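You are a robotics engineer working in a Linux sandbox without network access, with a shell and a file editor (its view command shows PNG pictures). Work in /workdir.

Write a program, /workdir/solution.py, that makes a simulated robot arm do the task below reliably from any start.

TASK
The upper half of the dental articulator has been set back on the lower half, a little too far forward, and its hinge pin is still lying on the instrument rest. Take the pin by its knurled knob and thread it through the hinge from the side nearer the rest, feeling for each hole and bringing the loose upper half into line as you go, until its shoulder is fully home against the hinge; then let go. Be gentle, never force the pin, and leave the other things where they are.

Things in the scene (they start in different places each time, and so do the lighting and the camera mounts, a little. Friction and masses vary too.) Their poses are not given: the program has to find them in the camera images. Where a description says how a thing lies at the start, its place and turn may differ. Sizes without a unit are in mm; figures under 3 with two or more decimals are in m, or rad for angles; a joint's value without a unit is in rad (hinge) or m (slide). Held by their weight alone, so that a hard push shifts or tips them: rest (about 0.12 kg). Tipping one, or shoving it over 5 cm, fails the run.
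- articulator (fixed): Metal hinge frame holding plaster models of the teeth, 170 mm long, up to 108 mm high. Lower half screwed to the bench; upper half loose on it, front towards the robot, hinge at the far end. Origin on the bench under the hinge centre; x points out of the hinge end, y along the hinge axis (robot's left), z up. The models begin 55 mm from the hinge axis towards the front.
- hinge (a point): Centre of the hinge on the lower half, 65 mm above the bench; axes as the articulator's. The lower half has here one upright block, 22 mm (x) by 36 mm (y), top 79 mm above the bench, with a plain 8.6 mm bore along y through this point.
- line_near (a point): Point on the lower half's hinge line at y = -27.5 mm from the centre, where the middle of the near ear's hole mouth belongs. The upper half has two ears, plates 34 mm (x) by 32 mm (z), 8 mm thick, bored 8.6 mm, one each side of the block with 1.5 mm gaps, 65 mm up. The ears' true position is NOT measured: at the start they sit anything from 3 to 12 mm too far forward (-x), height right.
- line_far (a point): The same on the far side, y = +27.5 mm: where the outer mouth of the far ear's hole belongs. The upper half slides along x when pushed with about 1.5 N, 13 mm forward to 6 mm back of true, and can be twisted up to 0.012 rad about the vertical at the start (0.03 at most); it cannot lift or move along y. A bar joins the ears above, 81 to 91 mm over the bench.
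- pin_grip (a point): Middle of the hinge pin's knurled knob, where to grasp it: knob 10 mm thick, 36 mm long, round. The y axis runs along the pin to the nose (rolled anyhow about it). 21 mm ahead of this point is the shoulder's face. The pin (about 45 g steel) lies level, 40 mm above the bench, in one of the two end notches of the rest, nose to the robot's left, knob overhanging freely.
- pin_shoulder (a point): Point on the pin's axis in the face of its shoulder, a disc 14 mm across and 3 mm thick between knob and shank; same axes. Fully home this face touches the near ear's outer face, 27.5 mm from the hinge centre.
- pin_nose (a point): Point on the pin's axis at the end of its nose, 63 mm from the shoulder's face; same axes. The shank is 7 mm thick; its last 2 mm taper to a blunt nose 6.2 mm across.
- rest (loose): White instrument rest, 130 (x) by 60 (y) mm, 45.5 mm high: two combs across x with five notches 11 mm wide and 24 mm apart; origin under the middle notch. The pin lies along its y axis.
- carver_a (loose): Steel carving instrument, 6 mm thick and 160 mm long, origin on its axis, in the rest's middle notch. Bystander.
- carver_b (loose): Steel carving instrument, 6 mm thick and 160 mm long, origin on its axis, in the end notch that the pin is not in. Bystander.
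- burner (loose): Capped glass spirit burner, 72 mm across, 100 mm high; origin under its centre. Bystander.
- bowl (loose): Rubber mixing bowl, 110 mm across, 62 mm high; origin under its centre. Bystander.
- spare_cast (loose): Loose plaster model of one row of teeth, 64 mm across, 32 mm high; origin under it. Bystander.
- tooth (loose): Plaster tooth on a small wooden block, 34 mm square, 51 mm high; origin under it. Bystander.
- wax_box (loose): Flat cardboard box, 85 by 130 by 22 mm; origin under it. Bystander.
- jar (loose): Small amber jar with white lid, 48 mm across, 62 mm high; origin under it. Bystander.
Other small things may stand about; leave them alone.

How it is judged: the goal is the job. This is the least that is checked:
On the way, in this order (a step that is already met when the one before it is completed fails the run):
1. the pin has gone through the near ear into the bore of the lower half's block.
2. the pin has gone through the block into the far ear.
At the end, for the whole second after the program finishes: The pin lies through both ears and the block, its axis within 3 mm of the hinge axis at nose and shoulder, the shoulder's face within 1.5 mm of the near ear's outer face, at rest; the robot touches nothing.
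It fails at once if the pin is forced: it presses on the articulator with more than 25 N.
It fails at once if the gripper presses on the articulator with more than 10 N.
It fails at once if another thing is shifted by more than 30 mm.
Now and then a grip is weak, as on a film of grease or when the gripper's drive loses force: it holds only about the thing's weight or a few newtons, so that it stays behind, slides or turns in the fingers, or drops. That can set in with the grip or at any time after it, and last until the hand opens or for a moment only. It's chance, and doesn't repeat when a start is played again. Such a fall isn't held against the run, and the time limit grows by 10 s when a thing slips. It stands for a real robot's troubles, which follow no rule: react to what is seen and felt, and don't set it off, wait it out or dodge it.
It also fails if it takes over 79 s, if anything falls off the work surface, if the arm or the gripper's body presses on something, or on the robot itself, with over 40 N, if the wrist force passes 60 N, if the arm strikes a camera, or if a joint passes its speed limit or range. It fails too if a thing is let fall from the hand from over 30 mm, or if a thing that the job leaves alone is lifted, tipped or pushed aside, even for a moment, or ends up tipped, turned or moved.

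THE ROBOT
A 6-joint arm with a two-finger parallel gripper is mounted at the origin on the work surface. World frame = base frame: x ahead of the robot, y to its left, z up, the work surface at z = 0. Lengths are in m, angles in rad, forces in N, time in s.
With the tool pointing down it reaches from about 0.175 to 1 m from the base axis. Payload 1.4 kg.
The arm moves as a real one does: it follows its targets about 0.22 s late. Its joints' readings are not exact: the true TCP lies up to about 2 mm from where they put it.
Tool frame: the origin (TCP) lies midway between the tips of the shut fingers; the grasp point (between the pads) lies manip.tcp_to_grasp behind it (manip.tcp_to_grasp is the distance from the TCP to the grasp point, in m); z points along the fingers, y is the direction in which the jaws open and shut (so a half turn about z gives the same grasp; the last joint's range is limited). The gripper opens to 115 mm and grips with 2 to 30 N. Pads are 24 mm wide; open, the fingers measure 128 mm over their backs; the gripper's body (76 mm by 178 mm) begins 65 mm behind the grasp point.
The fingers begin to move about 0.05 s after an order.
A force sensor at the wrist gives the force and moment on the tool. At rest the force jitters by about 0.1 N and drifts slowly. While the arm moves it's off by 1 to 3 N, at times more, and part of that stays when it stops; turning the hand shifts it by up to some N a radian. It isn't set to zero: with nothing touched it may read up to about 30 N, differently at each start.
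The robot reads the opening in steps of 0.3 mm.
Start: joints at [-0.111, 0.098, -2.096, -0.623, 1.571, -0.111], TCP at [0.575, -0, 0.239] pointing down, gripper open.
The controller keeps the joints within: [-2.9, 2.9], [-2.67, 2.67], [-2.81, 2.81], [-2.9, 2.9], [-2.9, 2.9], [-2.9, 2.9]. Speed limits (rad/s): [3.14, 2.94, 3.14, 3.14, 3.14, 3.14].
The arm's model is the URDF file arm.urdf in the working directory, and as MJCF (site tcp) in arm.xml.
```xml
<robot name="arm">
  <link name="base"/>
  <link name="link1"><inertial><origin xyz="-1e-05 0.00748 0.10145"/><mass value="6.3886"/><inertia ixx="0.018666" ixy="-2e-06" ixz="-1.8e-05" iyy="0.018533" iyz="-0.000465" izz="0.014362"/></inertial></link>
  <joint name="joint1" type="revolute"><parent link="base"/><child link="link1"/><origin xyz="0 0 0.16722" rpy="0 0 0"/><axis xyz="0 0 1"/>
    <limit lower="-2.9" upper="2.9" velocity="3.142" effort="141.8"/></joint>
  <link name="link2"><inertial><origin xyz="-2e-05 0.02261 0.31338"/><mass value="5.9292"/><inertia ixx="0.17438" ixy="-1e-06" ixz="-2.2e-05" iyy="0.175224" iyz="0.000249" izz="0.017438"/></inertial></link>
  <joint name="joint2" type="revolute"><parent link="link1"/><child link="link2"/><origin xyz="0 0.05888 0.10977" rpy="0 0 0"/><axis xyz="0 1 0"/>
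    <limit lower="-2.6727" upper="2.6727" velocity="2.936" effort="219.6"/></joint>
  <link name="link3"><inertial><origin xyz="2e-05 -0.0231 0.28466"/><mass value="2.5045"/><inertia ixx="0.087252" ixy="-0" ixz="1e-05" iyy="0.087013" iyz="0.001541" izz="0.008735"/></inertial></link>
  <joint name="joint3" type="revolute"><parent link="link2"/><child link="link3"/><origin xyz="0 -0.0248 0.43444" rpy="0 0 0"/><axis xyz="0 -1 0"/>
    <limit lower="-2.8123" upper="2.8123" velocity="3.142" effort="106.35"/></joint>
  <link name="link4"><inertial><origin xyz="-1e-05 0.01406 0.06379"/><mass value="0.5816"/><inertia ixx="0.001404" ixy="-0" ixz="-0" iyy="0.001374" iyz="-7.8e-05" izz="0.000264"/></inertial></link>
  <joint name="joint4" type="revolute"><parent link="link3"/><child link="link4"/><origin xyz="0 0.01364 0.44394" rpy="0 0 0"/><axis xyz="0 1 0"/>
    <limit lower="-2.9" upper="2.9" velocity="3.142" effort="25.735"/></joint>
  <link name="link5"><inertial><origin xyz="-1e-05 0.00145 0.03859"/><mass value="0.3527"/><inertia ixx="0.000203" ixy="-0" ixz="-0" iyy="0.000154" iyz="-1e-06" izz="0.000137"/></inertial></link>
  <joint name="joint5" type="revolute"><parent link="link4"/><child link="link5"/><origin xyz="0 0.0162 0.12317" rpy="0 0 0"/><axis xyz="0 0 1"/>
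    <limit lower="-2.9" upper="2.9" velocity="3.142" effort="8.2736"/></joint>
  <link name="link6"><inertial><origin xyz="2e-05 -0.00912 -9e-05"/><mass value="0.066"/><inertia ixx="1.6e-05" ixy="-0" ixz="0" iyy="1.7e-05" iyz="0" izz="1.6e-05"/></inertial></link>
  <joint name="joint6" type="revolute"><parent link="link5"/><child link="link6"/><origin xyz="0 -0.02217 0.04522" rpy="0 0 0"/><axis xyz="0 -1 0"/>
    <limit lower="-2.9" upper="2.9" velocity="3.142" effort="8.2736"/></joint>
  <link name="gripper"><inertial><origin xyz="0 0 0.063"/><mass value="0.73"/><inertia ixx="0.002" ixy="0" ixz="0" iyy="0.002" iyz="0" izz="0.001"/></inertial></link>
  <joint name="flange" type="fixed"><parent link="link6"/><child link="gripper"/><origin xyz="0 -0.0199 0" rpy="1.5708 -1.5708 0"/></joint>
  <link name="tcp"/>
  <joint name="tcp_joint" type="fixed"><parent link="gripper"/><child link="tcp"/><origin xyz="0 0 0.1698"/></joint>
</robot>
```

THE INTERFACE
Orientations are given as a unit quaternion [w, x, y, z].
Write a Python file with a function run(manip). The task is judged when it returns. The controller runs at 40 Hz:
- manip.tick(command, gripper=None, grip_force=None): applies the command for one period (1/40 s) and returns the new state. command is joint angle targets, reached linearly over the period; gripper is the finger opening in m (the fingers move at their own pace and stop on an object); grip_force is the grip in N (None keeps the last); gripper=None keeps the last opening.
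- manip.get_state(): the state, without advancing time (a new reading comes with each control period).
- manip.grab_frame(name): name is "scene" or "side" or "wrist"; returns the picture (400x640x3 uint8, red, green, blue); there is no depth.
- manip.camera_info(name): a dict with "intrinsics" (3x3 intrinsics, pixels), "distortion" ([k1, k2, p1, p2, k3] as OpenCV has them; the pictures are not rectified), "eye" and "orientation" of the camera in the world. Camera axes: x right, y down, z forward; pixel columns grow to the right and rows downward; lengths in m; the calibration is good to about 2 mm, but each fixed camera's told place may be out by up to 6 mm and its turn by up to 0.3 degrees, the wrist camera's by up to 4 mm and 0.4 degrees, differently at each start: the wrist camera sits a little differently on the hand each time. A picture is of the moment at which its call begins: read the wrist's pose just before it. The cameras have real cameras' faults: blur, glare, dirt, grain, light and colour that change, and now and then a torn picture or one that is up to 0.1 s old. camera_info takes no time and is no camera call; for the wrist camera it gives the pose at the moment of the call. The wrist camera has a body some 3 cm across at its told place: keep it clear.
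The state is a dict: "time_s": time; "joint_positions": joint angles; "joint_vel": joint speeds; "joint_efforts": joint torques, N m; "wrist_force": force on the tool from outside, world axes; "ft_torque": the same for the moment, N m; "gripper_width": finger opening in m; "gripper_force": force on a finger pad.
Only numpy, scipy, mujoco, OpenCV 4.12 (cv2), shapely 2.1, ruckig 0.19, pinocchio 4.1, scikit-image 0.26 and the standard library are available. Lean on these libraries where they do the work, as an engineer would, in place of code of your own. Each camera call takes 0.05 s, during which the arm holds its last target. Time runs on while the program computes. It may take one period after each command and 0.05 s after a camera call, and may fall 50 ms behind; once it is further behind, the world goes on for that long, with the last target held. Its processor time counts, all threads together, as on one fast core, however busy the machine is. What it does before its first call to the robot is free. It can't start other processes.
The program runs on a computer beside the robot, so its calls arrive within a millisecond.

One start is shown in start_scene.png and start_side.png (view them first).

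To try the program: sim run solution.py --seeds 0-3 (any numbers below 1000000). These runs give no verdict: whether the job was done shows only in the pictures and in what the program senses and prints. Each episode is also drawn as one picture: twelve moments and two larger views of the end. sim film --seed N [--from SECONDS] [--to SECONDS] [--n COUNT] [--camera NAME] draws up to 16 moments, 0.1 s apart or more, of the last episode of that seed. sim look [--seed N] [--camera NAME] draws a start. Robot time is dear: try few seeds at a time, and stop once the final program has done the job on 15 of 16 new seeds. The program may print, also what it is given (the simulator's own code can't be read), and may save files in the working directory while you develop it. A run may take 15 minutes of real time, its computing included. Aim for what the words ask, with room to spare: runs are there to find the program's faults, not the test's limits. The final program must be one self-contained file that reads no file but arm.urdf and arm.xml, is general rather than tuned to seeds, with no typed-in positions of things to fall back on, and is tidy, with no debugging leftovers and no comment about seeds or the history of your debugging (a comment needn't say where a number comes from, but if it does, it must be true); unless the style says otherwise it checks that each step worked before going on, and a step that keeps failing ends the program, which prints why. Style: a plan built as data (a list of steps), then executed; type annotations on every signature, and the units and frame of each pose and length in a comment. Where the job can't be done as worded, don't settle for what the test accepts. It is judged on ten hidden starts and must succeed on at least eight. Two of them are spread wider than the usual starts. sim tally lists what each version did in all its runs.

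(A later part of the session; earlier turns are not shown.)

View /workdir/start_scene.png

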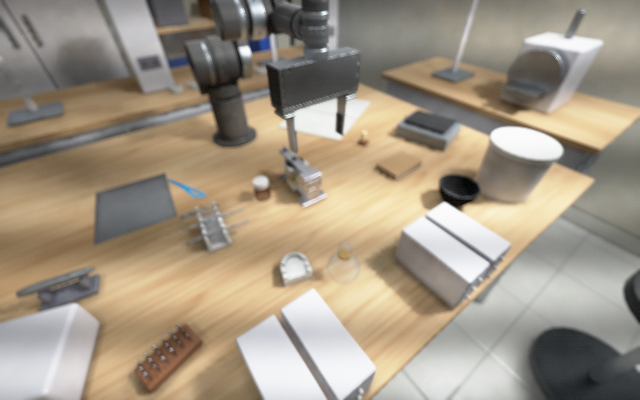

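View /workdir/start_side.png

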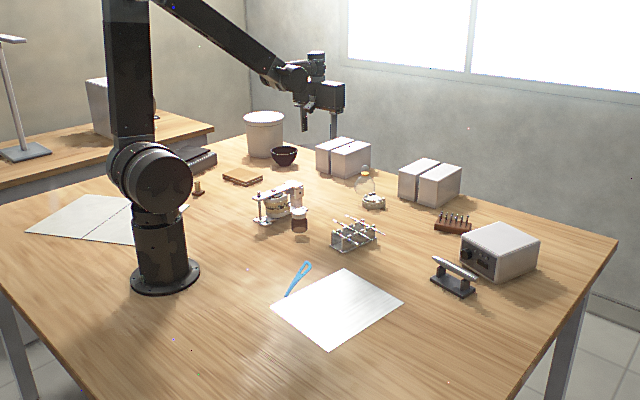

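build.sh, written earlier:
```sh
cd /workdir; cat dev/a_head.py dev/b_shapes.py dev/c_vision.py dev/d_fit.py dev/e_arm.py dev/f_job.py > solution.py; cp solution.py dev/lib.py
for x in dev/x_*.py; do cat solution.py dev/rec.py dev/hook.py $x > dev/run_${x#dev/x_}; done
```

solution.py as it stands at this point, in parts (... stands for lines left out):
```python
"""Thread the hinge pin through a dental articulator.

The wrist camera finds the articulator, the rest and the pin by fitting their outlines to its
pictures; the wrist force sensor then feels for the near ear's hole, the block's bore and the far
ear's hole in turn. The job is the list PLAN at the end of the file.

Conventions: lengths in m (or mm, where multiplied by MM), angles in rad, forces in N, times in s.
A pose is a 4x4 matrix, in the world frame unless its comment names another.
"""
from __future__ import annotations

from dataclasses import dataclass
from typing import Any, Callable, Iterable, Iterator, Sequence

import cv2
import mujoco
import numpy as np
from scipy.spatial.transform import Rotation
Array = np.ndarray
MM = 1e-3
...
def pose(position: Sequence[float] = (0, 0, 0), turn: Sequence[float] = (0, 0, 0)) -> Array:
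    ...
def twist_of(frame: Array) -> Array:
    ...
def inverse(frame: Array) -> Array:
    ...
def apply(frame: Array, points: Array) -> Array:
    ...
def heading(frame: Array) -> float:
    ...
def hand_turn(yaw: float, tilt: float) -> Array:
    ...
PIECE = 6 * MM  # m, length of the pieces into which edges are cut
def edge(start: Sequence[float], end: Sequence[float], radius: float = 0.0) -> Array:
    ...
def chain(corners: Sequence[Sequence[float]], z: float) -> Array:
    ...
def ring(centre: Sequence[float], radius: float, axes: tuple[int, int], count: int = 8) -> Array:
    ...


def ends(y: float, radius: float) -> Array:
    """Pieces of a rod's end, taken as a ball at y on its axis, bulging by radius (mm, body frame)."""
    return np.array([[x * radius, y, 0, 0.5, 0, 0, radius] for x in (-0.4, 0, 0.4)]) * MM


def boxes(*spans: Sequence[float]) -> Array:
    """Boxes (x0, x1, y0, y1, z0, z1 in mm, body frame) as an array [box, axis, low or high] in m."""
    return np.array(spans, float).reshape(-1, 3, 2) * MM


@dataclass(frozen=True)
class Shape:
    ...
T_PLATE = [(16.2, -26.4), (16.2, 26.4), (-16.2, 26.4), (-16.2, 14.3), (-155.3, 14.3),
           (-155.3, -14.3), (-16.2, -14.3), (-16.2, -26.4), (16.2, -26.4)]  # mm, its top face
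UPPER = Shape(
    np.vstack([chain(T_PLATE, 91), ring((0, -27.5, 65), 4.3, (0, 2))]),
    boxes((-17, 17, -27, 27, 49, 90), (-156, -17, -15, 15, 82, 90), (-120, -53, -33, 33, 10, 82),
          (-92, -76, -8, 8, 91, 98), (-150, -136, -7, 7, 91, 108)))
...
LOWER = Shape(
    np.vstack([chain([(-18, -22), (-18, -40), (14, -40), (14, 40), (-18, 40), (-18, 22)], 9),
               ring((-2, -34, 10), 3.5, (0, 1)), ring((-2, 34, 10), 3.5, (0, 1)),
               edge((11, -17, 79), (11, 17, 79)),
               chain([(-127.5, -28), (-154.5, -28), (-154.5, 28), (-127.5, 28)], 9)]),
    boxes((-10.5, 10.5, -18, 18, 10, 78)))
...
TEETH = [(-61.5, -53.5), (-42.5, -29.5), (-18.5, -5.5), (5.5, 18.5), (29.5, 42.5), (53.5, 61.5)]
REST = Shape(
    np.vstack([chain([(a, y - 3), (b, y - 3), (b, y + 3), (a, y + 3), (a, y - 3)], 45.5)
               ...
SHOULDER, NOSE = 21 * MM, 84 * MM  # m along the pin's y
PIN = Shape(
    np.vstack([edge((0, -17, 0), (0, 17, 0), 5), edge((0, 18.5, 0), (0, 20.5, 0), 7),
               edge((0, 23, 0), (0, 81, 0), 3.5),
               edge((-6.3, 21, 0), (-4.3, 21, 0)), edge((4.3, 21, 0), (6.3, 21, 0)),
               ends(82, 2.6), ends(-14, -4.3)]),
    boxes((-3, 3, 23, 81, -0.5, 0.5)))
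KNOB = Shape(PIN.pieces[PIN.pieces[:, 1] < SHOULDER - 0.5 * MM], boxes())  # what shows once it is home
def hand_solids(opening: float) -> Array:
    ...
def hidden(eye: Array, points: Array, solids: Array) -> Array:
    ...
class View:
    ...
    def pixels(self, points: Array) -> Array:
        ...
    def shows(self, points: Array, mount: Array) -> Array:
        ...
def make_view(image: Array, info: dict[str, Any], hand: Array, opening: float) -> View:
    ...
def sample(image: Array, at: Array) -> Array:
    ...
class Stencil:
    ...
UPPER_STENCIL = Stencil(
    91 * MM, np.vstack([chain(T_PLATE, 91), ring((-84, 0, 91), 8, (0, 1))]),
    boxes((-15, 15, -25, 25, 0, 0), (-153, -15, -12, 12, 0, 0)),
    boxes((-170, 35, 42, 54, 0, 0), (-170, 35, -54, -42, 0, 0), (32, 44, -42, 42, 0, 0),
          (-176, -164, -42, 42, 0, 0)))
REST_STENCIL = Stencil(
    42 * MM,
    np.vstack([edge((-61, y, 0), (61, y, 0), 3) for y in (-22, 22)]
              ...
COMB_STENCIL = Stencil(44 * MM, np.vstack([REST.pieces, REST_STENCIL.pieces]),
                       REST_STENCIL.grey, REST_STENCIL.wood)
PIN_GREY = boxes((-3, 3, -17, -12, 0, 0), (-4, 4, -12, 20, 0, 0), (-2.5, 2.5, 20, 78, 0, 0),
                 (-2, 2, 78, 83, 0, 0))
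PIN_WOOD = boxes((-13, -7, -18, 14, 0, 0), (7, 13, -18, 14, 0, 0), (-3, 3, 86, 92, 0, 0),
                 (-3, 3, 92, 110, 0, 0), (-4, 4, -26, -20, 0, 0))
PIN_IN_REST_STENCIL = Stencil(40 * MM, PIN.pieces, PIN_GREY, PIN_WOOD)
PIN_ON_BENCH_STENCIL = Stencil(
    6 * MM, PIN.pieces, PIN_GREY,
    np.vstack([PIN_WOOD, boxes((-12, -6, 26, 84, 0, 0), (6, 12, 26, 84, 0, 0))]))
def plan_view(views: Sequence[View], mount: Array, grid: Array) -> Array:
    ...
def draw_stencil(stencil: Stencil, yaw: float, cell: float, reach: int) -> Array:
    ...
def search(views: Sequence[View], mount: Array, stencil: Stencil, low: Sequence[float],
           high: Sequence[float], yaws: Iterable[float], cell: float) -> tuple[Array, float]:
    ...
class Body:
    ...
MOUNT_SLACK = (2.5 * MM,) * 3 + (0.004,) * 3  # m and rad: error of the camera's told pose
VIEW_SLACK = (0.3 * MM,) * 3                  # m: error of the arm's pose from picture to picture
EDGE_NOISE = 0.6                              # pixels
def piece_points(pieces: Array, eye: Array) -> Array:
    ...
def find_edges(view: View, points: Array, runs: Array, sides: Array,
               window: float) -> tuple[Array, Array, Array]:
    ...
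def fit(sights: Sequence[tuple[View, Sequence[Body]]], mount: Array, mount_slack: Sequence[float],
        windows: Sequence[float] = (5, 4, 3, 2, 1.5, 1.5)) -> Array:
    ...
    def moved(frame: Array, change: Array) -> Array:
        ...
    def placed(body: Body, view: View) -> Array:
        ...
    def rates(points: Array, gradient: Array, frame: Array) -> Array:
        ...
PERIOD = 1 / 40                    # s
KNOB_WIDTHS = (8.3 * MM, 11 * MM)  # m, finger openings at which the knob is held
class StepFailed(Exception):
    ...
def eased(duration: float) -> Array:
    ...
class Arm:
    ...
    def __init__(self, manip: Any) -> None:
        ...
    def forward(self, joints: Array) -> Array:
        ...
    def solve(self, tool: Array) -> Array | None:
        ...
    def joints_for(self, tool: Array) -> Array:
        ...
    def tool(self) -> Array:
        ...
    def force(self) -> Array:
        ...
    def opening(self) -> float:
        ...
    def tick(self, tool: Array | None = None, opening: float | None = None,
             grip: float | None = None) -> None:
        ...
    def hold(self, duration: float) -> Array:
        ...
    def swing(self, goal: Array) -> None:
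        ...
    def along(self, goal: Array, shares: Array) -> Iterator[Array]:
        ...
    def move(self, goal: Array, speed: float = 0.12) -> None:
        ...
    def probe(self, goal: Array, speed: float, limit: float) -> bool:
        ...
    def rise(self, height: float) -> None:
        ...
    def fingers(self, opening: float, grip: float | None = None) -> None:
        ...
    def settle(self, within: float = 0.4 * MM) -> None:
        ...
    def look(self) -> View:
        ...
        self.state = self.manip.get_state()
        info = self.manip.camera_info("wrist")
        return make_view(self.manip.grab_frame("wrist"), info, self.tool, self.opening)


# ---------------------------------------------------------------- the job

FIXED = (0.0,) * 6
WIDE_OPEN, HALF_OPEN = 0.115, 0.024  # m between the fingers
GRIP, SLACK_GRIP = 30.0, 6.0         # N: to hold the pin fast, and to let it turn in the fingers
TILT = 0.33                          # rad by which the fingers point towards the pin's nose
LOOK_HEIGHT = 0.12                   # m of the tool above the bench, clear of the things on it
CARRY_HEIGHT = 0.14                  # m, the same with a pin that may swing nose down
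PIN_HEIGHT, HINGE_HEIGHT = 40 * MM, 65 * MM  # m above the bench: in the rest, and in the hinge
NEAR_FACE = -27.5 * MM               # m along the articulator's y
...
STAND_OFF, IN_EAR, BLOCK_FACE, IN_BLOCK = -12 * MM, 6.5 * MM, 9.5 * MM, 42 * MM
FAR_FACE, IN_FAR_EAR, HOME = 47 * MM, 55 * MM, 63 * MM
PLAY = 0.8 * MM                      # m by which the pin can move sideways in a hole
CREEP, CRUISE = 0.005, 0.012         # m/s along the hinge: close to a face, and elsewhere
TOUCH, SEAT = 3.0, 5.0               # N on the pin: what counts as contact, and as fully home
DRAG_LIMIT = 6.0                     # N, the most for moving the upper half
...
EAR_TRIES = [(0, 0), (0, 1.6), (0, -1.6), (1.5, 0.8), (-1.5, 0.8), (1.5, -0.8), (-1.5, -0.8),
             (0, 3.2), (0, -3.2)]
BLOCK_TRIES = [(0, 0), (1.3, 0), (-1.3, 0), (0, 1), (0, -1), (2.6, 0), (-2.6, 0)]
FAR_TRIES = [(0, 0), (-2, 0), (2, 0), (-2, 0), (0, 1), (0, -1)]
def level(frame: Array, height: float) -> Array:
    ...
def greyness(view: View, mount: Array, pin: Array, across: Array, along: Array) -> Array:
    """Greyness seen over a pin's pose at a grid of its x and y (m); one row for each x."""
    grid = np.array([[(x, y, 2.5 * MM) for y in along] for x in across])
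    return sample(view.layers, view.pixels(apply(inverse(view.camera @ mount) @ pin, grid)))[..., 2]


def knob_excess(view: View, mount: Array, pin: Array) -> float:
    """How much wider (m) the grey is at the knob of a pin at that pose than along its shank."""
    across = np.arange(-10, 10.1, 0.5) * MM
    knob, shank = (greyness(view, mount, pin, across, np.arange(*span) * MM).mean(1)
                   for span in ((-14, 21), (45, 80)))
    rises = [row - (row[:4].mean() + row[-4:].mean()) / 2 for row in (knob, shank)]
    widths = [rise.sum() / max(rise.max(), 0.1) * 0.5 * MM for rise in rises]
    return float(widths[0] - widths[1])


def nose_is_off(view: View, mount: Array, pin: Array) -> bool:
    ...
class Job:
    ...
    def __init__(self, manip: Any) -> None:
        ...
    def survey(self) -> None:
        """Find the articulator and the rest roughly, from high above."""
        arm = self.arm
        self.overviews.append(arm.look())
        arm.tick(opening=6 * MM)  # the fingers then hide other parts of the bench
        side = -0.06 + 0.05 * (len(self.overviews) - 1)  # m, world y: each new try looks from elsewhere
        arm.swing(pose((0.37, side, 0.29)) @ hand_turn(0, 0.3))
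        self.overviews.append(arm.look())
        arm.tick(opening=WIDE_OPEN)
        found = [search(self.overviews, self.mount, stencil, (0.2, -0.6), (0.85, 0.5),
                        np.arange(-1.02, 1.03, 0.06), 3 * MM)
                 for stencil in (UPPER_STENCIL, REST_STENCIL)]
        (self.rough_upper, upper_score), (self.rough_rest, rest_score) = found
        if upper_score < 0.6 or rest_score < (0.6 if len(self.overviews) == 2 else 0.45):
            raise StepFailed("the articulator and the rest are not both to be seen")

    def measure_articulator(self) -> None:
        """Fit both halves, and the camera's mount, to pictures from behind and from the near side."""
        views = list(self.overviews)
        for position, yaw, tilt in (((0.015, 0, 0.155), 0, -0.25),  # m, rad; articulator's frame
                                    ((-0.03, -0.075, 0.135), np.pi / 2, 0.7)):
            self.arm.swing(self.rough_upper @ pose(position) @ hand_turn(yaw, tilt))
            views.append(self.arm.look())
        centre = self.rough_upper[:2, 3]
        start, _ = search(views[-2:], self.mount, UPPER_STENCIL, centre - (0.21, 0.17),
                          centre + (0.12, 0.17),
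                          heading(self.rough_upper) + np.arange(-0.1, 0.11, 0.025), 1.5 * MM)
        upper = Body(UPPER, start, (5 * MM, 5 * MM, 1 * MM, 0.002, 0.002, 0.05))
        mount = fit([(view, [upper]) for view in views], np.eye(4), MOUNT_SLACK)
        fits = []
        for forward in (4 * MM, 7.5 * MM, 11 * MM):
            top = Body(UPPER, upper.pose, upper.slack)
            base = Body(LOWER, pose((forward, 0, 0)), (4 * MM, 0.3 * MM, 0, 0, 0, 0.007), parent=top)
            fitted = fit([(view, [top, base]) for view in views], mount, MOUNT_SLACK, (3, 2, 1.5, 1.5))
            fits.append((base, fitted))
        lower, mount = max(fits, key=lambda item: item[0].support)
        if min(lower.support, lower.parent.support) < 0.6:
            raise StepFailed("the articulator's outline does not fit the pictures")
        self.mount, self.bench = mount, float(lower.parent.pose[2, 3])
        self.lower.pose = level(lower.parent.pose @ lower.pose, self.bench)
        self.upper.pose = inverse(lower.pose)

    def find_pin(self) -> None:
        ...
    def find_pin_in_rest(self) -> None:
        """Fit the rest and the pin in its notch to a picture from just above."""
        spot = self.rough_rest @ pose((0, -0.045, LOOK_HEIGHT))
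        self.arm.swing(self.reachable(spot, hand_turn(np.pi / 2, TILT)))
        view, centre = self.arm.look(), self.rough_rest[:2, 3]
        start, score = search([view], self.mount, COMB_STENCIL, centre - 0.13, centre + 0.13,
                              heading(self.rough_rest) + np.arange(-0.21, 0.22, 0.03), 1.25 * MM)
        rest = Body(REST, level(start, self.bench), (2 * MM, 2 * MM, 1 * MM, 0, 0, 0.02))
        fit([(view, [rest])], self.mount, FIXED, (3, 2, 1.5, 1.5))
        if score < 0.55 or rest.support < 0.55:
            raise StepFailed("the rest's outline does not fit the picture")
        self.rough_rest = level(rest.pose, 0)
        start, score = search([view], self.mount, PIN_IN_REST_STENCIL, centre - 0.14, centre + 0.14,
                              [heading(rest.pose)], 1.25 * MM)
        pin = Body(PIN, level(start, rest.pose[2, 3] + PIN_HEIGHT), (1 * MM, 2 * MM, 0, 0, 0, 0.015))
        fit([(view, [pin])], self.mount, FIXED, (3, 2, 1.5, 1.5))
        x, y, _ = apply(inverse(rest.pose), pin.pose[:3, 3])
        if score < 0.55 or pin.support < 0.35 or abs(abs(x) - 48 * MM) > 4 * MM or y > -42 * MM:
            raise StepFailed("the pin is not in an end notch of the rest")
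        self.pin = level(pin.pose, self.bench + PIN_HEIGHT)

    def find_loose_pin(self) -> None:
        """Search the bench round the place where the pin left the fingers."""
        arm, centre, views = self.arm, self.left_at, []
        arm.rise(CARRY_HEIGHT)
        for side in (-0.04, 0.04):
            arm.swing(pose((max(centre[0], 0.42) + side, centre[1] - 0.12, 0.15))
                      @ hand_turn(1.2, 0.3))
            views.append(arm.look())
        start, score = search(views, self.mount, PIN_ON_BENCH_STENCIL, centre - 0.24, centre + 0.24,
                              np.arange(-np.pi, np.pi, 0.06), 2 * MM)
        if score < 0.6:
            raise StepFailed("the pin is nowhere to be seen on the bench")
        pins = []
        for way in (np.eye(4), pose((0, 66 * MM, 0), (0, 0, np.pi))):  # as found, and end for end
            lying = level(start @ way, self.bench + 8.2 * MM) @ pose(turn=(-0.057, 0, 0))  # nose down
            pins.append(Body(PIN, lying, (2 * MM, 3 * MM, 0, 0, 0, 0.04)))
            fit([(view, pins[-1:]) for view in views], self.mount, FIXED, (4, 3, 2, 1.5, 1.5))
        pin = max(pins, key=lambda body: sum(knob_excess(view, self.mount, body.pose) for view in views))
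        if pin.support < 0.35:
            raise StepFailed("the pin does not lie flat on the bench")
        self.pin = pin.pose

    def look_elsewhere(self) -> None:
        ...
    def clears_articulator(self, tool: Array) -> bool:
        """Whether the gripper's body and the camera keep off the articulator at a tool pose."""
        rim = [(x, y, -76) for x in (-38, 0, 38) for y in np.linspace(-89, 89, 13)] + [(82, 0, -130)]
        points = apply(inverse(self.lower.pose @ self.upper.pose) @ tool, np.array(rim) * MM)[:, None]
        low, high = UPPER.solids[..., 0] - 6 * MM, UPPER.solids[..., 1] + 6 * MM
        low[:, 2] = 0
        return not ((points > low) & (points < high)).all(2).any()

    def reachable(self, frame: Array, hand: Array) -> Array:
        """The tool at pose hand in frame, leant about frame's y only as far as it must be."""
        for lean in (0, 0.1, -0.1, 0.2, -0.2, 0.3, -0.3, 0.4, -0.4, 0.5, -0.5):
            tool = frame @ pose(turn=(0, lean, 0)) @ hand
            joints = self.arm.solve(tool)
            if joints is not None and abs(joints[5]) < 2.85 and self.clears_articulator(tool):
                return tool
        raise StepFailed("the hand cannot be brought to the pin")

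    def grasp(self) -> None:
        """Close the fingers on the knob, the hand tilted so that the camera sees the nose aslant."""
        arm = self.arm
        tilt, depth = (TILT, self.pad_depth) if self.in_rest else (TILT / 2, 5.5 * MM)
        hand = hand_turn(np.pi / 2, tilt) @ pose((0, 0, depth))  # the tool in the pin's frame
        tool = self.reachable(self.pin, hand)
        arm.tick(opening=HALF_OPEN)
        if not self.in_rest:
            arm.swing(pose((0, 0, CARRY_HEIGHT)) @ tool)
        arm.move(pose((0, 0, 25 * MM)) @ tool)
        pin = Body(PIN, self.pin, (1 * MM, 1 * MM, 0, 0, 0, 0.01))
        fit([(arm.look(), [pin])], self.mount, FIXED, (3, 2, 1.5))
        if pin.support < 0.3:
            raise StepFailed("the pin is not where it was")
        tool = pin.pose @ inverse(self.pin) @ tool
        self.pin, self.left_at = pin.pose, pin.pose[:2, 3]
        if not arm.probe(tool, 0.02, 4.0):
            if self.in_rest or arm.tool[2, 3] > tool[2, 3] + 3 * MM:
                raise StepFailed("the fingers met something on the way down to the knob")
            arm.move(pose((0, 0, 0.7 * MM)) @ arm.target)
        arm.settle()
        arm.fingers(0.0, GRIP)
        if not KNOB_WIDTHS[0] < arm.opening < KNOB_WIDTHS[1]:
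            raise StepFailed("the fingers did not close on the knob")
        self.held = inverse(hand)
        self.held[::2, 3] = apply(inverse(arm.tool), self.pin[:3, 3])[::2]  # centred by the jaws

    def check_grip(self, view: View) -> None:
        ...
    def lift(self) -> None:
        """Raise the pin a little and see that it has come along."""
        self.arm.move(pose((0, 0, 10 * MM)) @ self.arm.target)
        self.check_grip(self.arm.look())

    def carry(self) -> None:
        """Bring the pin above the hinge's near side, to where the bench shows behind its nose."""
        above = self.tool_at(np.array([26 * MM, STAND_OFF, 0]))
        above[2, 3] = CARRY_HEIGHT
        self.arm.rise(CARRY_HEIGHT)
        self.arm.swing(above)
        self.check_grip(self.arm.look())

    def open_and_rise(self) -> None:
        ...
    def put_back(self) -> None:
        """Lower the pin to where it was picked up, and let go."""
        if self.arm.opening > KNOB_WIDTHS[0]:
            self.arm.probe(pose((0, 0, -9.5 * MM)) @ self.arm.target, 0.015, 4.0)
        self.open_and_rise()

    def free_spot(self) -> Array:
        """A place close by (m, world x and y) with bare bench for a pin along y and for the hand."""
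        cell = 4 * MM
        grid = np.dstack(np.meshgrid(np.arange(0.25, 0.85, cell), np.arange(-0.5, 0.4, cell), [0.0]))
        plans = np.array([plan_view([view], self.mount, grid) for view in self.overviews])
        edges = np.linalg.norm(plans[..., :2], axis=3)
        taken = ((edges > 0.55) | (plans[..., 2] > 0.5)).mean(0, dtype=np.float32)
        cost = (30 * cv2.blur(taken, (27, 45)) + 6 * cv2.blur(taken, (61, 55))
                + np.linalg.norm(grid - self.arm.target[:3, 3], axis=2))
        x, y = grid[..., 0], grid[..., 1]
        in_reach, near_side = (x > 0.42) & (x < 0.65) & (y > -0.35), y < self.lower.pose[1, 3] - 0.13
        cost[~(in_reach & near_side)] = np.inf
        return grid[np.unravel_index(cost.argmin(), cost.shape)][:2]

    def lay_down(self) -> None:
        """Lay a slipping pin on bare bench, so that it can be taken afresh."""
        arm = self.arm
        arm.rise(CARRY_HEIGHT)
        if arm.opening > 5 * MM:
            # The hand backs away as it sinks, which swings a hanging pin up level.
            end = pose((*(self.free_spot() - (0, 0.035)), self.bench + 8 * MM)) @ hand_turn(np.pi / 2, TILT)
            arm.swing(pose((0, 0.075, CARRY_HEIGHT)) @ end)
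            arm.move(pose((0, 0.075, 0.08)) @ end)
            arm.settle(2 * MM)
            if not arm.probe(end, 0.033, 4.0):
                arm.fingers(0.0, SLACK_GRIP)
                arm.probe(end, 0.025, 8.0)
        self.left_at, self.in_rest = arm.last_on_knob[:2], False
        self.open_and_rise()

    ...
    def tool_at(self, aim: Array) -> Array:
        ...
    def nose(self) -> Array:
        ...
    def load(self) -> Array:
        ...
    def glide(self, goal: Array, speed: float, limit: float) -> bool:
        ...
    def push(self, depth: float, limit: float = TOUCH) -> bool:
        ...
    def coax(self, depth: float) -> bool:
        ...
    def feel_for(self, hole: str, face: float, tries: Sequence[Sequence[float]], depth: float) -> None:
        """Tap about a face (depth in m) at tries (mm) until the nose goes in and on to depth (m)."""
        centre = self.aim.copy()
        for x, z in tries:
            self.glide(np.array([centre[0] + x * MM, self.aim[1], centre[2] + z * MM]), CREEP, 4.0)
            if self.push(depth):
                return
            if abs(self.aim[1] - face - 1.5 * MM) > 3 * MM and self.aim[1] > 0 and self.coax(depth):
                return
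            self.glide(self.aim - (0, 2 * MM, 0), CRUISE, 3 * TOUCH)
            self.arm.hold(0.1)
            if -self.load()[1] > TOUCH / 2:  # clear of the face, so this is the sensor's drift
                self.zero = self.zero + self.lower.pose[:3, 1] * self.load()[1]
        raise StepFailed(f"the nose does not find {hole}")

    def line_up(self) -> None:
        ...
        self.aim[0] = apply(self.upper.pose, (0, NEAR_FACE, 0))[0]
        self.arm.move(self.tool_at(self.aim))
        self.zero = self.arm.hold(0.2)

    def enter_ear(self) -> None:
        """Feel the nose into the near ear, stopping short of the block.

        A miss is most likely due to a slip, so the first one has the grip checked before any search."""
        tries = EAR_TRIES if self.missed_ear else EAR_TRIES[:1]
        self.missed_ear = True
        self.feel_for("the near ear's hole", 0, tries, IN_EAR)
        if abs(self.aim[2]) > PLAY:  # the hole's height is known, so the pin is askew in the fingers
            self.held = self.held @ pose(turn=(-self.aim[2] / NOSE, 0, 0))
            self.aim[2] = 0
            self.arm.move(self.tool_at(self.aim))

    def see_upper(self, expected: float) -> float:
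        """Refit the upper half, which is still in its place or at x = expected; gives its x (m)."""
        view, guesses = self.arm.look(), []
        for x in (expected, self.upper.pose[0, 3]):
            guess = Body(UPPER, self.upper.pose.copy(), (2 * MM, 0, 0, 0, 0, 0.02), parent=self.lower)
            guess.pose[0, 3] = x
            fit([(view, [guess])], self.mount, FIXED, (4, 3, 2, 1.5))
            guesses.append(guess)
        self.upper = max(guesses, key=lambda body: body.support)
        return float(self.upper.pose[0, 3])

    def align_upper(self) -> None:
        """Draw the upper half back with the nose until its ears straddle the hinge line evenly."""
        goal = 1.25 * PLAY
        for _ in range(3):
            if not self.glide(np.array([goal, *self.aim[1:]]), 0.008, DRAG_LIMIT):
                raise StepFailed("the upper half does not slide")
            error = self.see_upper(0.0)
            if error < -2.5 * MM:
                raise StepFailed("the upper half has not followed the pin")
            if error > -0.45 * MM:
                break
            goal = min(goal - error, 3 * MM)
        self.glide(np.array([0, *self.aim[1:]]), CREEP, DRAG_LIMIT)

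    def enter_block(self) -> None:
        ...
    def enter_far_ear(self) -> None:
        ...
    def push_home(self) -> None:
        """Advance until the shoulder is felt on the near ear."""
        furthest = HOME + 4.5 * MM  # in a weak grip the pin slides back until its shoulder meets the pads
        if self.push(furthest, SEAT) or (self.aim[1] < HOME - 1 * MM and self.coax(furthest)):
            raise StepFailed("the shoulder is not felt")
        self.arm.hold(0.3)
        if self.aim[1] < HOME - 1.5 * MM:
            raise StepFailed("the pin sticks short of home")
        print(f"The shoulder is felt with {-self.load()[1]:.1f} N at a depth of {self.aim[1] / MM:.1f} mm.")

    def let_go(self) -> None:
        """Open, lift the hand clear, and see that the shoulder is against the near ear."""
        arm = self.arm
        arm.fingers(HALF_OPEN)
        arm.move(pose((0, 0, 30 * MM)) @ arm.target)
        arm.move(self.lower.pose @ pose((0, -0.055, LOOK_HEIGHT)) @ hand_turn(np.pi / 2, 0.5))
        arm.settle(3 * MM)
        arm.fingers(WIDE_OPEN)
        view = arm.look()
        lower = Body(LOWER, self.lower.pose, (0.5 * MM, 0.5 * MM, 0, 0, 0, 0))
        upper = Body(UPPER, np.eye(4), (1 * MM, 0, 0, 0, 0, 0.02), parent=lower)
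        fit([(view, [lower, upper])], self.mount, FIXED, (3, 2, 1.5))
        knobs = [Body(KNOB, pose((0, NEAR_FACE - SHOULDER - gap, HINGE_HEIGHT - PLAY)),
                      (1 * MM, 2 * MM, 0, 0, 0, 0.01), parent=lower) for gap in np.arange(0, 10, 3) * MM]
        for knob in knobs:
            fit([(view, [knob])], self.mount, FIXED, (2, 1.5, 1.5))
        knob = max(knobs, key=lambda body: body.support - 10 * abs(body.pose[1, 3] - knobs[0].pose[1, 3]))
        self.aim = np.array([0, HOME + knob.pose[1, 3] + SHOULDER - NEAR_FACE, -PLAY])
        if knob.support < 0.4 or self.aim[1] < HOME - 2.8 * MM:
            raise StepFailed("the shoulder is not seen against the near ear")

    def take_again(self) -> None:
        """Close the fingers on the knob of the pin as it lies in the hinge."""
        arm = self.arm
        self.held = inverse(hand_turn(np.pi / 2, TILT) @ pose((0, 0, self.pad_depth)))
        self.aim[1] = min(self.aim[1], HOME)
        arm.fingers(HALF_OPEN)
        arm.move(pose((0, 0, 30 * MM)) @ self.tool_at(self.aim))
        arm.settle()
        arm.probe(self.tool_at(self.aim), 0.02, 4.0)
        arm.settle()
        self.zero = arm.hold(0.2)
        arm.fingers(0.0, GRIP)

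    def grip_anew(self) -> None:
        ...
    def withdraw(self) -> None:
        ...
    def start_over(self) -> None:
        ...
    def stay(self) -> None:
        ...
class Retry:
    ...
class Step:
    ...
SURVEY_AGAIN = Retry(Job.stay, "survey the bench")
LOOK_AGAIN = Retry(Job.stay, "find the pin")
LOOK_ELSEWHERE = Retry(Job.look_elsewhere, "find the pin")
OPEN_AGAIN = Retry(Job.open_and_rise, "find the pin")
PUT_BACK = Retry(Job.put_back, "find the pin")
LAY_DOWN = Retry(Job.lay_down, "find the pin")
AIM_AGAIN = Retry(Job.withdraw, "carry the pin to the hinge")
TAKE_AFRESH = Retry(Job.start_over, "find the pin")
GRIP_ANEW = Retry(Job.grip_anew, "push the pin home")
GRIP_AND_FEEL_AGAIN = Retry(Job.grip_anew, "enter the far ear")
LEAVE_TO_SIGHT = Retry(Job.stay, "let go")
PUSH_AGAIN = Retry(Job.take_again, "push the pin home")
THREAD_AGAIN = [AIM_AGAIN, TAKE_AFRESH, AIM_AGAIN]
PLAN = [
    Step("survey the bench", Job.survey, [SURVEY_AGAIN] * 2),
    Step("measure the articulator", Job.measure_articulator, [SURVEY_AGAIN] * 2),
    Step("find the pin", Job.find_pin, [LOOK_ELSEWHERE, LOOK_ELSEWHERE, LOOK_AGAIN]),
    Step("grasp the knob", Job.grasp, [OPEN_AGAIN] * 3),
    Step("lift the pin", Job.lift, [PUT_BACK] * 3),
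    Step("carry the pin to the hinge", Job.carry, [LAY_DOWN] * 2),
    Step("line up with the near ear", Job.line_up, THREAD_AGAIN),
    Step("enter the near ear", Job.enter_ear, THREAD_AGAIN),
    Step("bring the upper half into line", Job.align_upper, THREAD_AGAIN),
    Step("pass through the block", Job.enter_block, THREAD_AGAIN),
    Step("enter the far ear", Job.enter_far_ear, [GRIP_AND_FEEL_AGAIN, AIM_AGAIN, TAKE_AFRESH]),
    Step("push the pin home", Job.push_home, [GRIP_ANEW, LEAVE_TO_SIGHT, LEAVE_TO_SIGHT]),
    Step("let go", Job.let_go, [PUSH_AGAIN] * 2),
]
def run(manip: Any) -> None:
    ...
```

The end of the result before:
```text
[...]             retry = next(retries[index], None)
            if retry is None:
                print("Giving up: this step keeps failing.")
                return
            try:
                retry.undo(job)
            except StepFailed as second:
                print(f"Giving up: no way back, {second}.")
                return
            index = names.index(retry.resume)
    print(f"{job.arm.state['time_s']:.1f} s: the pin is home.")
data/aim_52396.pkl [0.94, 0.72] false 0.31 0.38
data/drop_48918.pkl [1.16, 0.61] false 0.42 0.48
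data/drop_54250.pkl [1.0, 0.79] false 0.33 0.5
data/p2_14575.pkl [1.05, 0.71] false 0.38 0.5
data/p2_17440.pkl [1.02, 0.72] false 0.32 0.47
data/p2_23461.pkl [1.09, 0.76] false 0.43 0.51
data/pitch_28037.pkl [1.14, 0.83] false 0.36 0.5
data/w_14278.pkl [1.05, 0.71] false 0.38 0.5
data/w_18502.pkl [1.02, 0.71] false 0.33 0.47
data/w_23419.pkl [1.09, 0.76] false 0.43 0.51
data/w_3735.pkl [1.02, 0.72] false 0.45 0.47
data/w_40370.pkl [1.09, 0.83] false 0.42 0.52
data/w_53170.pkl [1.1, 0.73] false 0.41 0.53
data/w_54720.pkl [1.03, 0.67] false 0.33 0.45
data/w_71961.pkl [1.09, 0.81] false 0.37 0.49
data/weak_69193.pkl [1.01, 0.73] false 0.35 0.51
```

```bash
cd /workdir; python - <<'E'
def between(s,a,b,new):
    i=s.index(a); k=s.index(b,i); return s[:i]+new+s[k:]
def rep(a,b):
    global s
    assert a in s,a
    s=s.replace(a,b)
s=open('dev/f_job.py').read()
rep('''FIXED = (0.0,) * 6
''','''FIXED = (0.0,) * 6                   # the slack of a body that a fit must not move
AREA = ((0.2, -0.65), (0.85, 0.5))   # m, world x and y: corners of the bench area that is searched
OVERVIEWS = [(0.37, -0.12, 0.29), (0.35, -0.25, 0.29), (0.37, 0.08, 0.29)]  # m, world: tool, by try
''')
s=between(s,'        side = -0.06','    def measure_articulator','''        tries = len(self.overviews) // 2
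        arm.swing(pose(OVERVIEWS[tries % len(OVERVIEWS)]) @ hand_turn(0, 0.3))
        self.overviews.append(arm.look())
        arm.tick(opening=WIDE_OPEN)
        yaws, (low, high) = np.arange(-1.02, 1.03, 0.06), AREA
        self.rough_upper, score = search(self.overviews, self.mount, UPPER_STENCIL, low, high,
                                         yaws, 3 * MM)
        if score < 0.6:
            raise StepFailed("the articulator is not to be seen")
        near_side = (high[0], self.rough_upper[1, 3] - 0.02)  # m, world x and y
        self.rough_rest, score = search(self.overviews, self.mount, REST_STENCIL, low, near_side,
                                        yaws, 3 * MM)
        if score < (0.45 if tries else 0.55):
            raise StepFailed("the rest is not to be seen")

''')
rep("centre = self.rough_upper[:2, 3]\n","centre = self.rough_upper[:2, 3]  # m, world x and y\n")
rep("for forward in (4 * MM, 7.5 * MM, 11 * MM):\n","for forward in (4 * MM, 7.5 * MM, 11 * MM):  # m along x, from the ears' line to the hinge\n")
rep('''            base = Body(LOWER, pose((forward, 0, 0)), (4 * MM, 0.3 * MM, 0, 0, 0, 0.007), parent=top)
            fitted = fit([(view, [top, base]) for view in views], mount, MOUNT_SLACK, (3, 2, 1.5, 1.5))
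            fits.append((base, fitted))
''','''            base = Body(LOWER, pose((forward, 0, 0)), (4 * MM, 0.3 * MM, 0, 0, 0, 0.007), top)
            fits.append((base, fit([(view, [top, base]) for view in views], mount, MOUNT_SLACK, CLOSE)))
''')
s=s.replace("FIXED, (3, 2, 1.5, 1.5))","FIXED, CLOSE)")
rep("AREA = ","CLOSE = (3, 2, 1.5, 1.5)             # pixels: a fit's windows when the start is good\nAREA = ")
rep("spot = self.rough_rest @ pose((0, -0.045, LOOK_HEIGHT))\n","spot = self.rough_rest @ pose((0, -0.045, LOOK_HEIGHT))  # m, rest's frame: above the knob\n")
rep("x, y, _ = apply(inverse(rest.pose), pin.pose[:3, 3])\n","x, y, _ = apply(inverse(rest.pose), pin.pose[:3, 3])  # m, rest's frame\n")
rep('''        for side in (-0.04, 0.04):
''','''        for side in (-0.04, 0.04):  # m, world x; the hand stands back so that it hides nothing
''')
rep('''        if score < 0.6:
            raise StepFailed("the pin is nowhere''','''        if score < 0.72:
            raise StepFailed("the pin is nowhere''')
rep('''        for way in (np.eye(4), pose((0, 66 * MM, 0), (0, 0, np.pi))):  # as found, and end for end
            lying = level(start @ way, self.bench + 8.2 * MM) @ pose(turn=(-0.057, 0, 0))  # nose down
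''','''        for way in (np.eye(4), pose((0, 66 * MM, 0), (0, 0, np.pi))):  # as found, and end for end
            # Resting on shoulder and nose, it has its knob 8.2 mm up and dips by 0.057 rad.
            lying = level(start @ way, self.bench + 8.2 * MM) @ pose(turn=(-0.057, 0, 0))
''')
rep("        pin = max(pins, key=lambda body: sum(knob_excess(view, self.mount, body.pose) for view in views))","        pin = max(pins, key=lambda one: sum(knob_excess(view, self.mount, one.pose) for view in views))")
rep('''        rim = [(x, y, -76) for x in (-38, 0, 38) for y in np.linspace(-89, 89, 13)] + [(82, 0, -130)]
        points = apply(inverse(self.lower.pose @ self.upper.pose) @ tool, np.array(rim) * MM)[:, None]
''','''        body = [(x, y, -76) for x in (-38, 0, 38) for y in np.linspace(-89, 89, 13)]
        undersides = np.array(body + [(82, 0, -130)]) * MM  # m, tool frame
        points = apply(inverse(self.lower.pose @ self.upper.pose) @ tool, undersides)[:, None]
''')
rep('''"""The tool at pose hand in frame, leant about frame's y only as far as it must be."""''','''"""The tool at pose hand in frame, leant about frame's y (rad) only as far as it must be.

        The knob is round, so a lean costs nothing, and it brings the last joint back into range."""''')
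rep("else (TILT / 2, 5.5 * MM)\n","else (TILT / 2, 5.5 * MM)  # rad, m\n")
rep("arm.move(pose((0, 0, 25 * MM)) @ tool)\n","arm.move(pose((0, 0, 25 * MM)) @ tool)  # m, world: just above the knob, for a last look\n")
rep("arm.move(pose((0, 0, 0.7 * MM)) @ arm.target)\n","arm.move(pose((0, 0, 0.7 * MM)) @ arm.target)  # m, world: off the bench\n")
rep("self.arm.move(pose((0, 0, 10 * MM)) @ self.arm.target)\n","self.arm.move(pose((0, 0, 10 * MM)) @ self.arm.target)  # m, world\n")
rep("STAND_OFF, 0]))\n        above[2","STAND_OFF, 0]))  # an aim behind the hinge\n        above[2")
rep("@ self.arm.target, 0.015, 4.0)\n","@ self.arm.target, 0.015, 4.0)  # m, world\n")
rep("        cell = 4 * MM\n","        cell = 4 * MM  # m; the grid and the limits below are in m, world\n")
rep('''        cost = (30 * cv2.blur(taken, (27, 45))''','''        # The small window is the room for the pin and the fingers, the large one that for the hand.
        cost = (30 * cv2.blur(taken, (27, 45))''')
rep('''        in_reach, near_side = (x > 0.42) & (x < 0.65) & (y > -0.35), y < self.lower.pose[1, 3] - 0.13
''','''        in_reach = (x > 0.42) & (x < 0.65) & (y > -0.35)
        near_side = y < self.lower.pose[1, 3] - 0.13
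''')
rep('''            # The hand backs away as it sinks, which swings a hanging pin up level.
            end = pose((*(self.free_spot() - (0, 0.035)), self.bench + 8 * MM)) @ hand_turn(np.pi / 2, TILT)
''','''            # The hand backs away as it sinks (m, world), which swings a hanging pin up level.
            x, y = self.free_spot()
            end = pose((x, y - 0.035, self.bench + 8 * MM)) @ hand_turn(np.pi / 2, TILT)
''')
rep("        self.left_at, self.in_rest = arm.last_on_knob[:2], False\n","""        self.left_at = arm.last_on_knob[:2]
        self.in_rest &= bool(np.linalg.norm(self.left_at - self.pin[:2, 3]) < 0.03)  # fell straight back
""")
rep('''            if abs(self.aim[1] - face - 1.5 * MM) > 3 * MM and self.aim[1] > 0 and self.coax(depth):
                return
''','''            at_face = self.aim[1] < 0 or -1.5 * MM < self.aim[1] - face < 4.5 * MM
            if not at_face and self.coax(depth):
                return
''')
rep('''        A miss is most likely due to a slip, so the first one has the grip checked before any search."""''','''        A miss is most likely due to a slip, so after the first the grip is checked before a search."""''')
rep('''    def see_upper(self, expected: float) -> float:
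        """Refit the upper half, which is still in its place or at x = expected; gives its x (m)."""''','''    def see_upper(self) -> float:
        """Refit the upper half, which is in line or still in its place; gives its x (m) from true."""''')
rep("for x in (expected, self","for x in (0.0, self"); rep("self.see_upper(0.0)","self.see_upper()")
rep("(2 * MM, 0, 0, 0, 0, 0.02), parent=self.lower)","(2 * MM, 0, 0, 0, 0, 0.02), self.lower)")
rep("goal = 1.25 * PLAY\n","goal = 1.25 * PLAY  # m, the aim's x: the ear trails the nose by its play\n")
rep("        furthest = HOME + 4.5 * MM  # in a weak grip the pin slides back until its shoulder meets the pads\n","        furthest = HOME + 4.5 * MM  # m: in a weak grip the pin slides back until the pads stop it\n")
rep('''print(f"The shoulder is felt with {-self.load()[1]:.1f} N at a depth of {self.aim[1] / MM:.1f} mm.")''','''print(f"The shoulder is felt with {-self.load()[1]:.1f} N, {self.aim[1] / MM:.1f} mm in.")''')
s=between(s,'    def let_go','    def take_again','''    def see_gap(self, view: View) -> float:
        """Roughly how far (m) the shoulder stands off the near ear; good enough to catch a mishap."""
        lower = Body(LOWER, self.lower.pose, (0.5 * MM, 0.5 * MM, 0, 0, 0, 0))
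        upper = Body(UPPER, np.eye(4), (1 * MM, 0, 0, 0, 0, 0.02), lower)
        fit([(view, [lower, upper])], self.mount, FIXED, CLOSE)
        home = NEAR_FACE - SHOULDER  # m, the knob's y in the articulator's frame
        fits = []
        for gap in np.arange(0, 10, 3) * MM:
            knob = Body(KNOB, pose((0, home - gap, HINGE_HEIGHT - PLAY)),
                        (1 * MM, 2 * MM, 0, 0, 0, 0.01), lower)
            fit([(view, [knob])], self.mount, FIXED, (2, 1.5, 1.5))
            fits.append((knob.support - 20 * gap, home - knob.pose[1, 3]))  # ties go to what was felt
        merit, gap = max(fits)
        if merit < 0.3:
            raise StepFailed("the knob is not to be seen at the hinge")
        return float(gap)

    def let_go(self) -> None:
        """Open, lift the hand clear, and see that the pin has stayed home."""
        arm = self.arm
        arm.fingers(HALF_OPEN)
        arm.move(pose((0, 0, 30 * MM)) @ arm.target)  # m, world
        above = pose((0, -0.055, LOOK_HEIGHT)) @ hand_turn(np.pi / 2, 0.5)  # articulator's frame
        arm.move(self.lower.pose @ above)
        arm.settle(3 * MM)
        arm.fingers(WIDE_OPEN)
        gap = self.see_gap(arm.look())
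        if gap > 2.8 * MM:
            self.aim = np.array([0, HOME - gap, -PLAY])
            raise StepFailed("the shoulder stands off the near ear")

''')
rep("arm.move(pose((0, 0, 30 * MM)) @ self.tool_at(self.aim))\n","arm.move(pose((0, 0, 30 * MM)) @ self.tool_at(self.aim))  # m, world\n")
rep('''    grid = np.array([[(x, y, 2.5 * MM) for y in along] for x in across])
''','''    grid = np.array([[(x, y, 2.5 * MM) for y in along] for x in across])  # m, pin's frame
''')
rep("across = np.arange(-10, 10.1, 0.5) * MM\n","across = np.arange(-10, 10.1, 0.5) * MM  # m along the pin's x; the spans are mm along its y\n")
open('dev/f_job.py','w').write(s)
s=open('dev/b_shapes.py').read()
rep("def boxes(","def boxes(")
open('dev/b_shapes.py','w').write(s)
s=open('dev/a_head.py').read()
rep("A pose is a 4x4 matrix, in the world frame unless its comment names another.","A pose is a 4x4 matrix, in the world frame unless its comment names another. A fit's \"slack\" is\nthe expected error of a pose along (m) and about (rad) its own axes.")
open('dev/a_head.py','w').write(s)
s=open('dev/hook.py').read()
s=s.replace("    gl,pu=","""    sg=Job.see_gap
    def see_gap(j,v):
        r=sg(j,v); print('     gap %.1f'%(r*1e3)); return r
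    Job.see_gap=see_gap
    global search
    se=search
    def search(*a):
        r=se(*a); print('     search %.2f'%r[1],r[0][:2,3],'%.2f'%heading(r[0])); return r
    gl,pu=""")
open('dev/hook.py','w').write(s)
E
cat > dev/x_lean.py <<'E'
TAG='lean'
def reachable(self, frame, hand):
    return frame @ pose(turn=(0, .35, 0)) @ hand
Job.reachable=reachable
E
bash dev/build.sh; awk 'length>105' solution.py; sim run dev/run_lean.py --seeds 43; sim run solution.py --seeds 100-103
```

```text
        return view.hand @ own if body.in_hand else placed(body.parent, view) @ own if body.parent else own
seed 43: ran (35.06 s, 0.88 s of it while the program computed)
  peaks (forces smoothed over 0.04 s; joint_speed as a share of its limit): {'wrist_N': 6.71, 'joint_speed': 0.63}
  printed:
         search 1.10 [0.59 0.07] 0.18
         search 0.61 [ 0.44 -0.4 ] -0.12
         search 1.11 [0.59 0.07] 0.18
      [7.0] measure the articulato aim [0. 0. 0.] load  up x-4.06 tw-3.3 s0.00 bench 0.66 held y0.00 n84.00 w115.0
         search 0.92 [ 0.44 -0.4 ] -0.09
         search 0.86 [ 0.38 -0.45] -0.09
         nose: shank 1.00 beyond 0.16 end 84.2
         nose: shank 1.00 beyond 0.20 end 84.2
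         nose: shank 1.00 beyond 0.68 end 89.0
      [19.4] line up with the near  aim [ -4.96 -12.     0.  ] load [-0.11 -0.02  0.19] up x-4.82 tw-5.1 s0.86 bench 0.66 held y-0.36 n-0.35 w9.1
      [21.8] enter the near ear     aim [-4.96  6.5   0.  ] load [ 0.11  0.32 -0.03] up x-4.82 tw-5.1 s0.86 bench 0.66 held y-0.36 n-0.35 w9.1
      [24.3] bring the upper half i aim [0.  6.5 0. ] load [ 0.22  0.29 -0.24] up x-0.08 tw-4.3 s0.85 bench 0.66 held y-0.36 n-0.35 w9.1
      [30.0] enter the far ear      aim [ 0. 55.  0.] load [-0.2   0.12  0.15] up x-0.08 tw-4.3 s0.85 bench 0.66 held y-0.36 n-0.35 w9.1
         stop at [-0.01 62.04  0.  ] load [-1.18 -6.   -0.17]
    The shoulder is felt with 5.2 N, 62.0 mm in.
      [31.4] push the pin home      aim [-0.01 62.04  0.  ] load [-0.52 -5.2  -0.66] up x-0.08 tw-4.3 s0.85 bench 0.66 held y-0.36 n-0.35 w9.1
         gap 0.8
    33.7 s: the pin is home.
    saved data/lean_48918.pkl
seed 43 drawn, picture: /workdir/pics/film_25_43.png
1 run
seed 100: ran (35.83 s, 0.91 s of it while the program computed)
  peaks (forces smoothed over 0.04 s; joint_speed as a share of its limit): {'wrist_N': 7.4, 'joint_speed': 0.63}
  printed:
    30.4 s: could not push the pin home: the pin sticks short of home
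    The shoulder is felt with 5.3 N, 62.1 mm in.
    34.5 s: the pin is home.
seed 101: ran (75.13 s, 4.65 s of it while the program computed)
  peaks (forces smoothed over 0.04 s; joint_speed as a share of its limit): {'wrist_N': 14.17, 'joint_speed': 0.65}
  printed:
    17.2 s: could not carry the pin to the hinge: the pin has slipped in the fingers
    37.1 s: could not grasp the knob: the fingers did not close on the knob
    53.0 s: could not grasp the knob: the fingers did not close on the knob
    66.4 s: could not grasp the knob: the fingers did not close on the knob
    73.8 s: could not grasp the knob: a pose is out of the arm's reach
    Giving up: this step keeps failing.
seed 102: ran (34.45 s, 0.92 s of it while the program computed)
  peaks (forces smoothed over 0.04 s; joint_speed as a share of its limit): {'wrist_N': 6.79, 'joint_speed': 0.64}
  printed:
    The shoulder is felt with 5.6 N, 63.0 mm in.
    33.1 s: the pin is home.
seed 103: ran (34.07 s, 0.92 s of it while the program computed)
  peaks (forces smoothed over 0.04 s; joint_speed as a share of its limit): {'wrist_N': 6.45, 'joint_speed': 0.64}
  printed:
    The shoulder is felt with 5.3 N, 62.9 mm in.
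    32.7 s: the pin is home.
seed 100 drawn, picture: /workdir/pics/film_29_100.png
seed 101 drawn, picture: /workdir/pics/film_29_101.png
seed 102 drawn, picture: /workdir/pics/film_29_102.png
seed 103 drawn, picture: /workdir/pics/film_29_103.png
4 run
```

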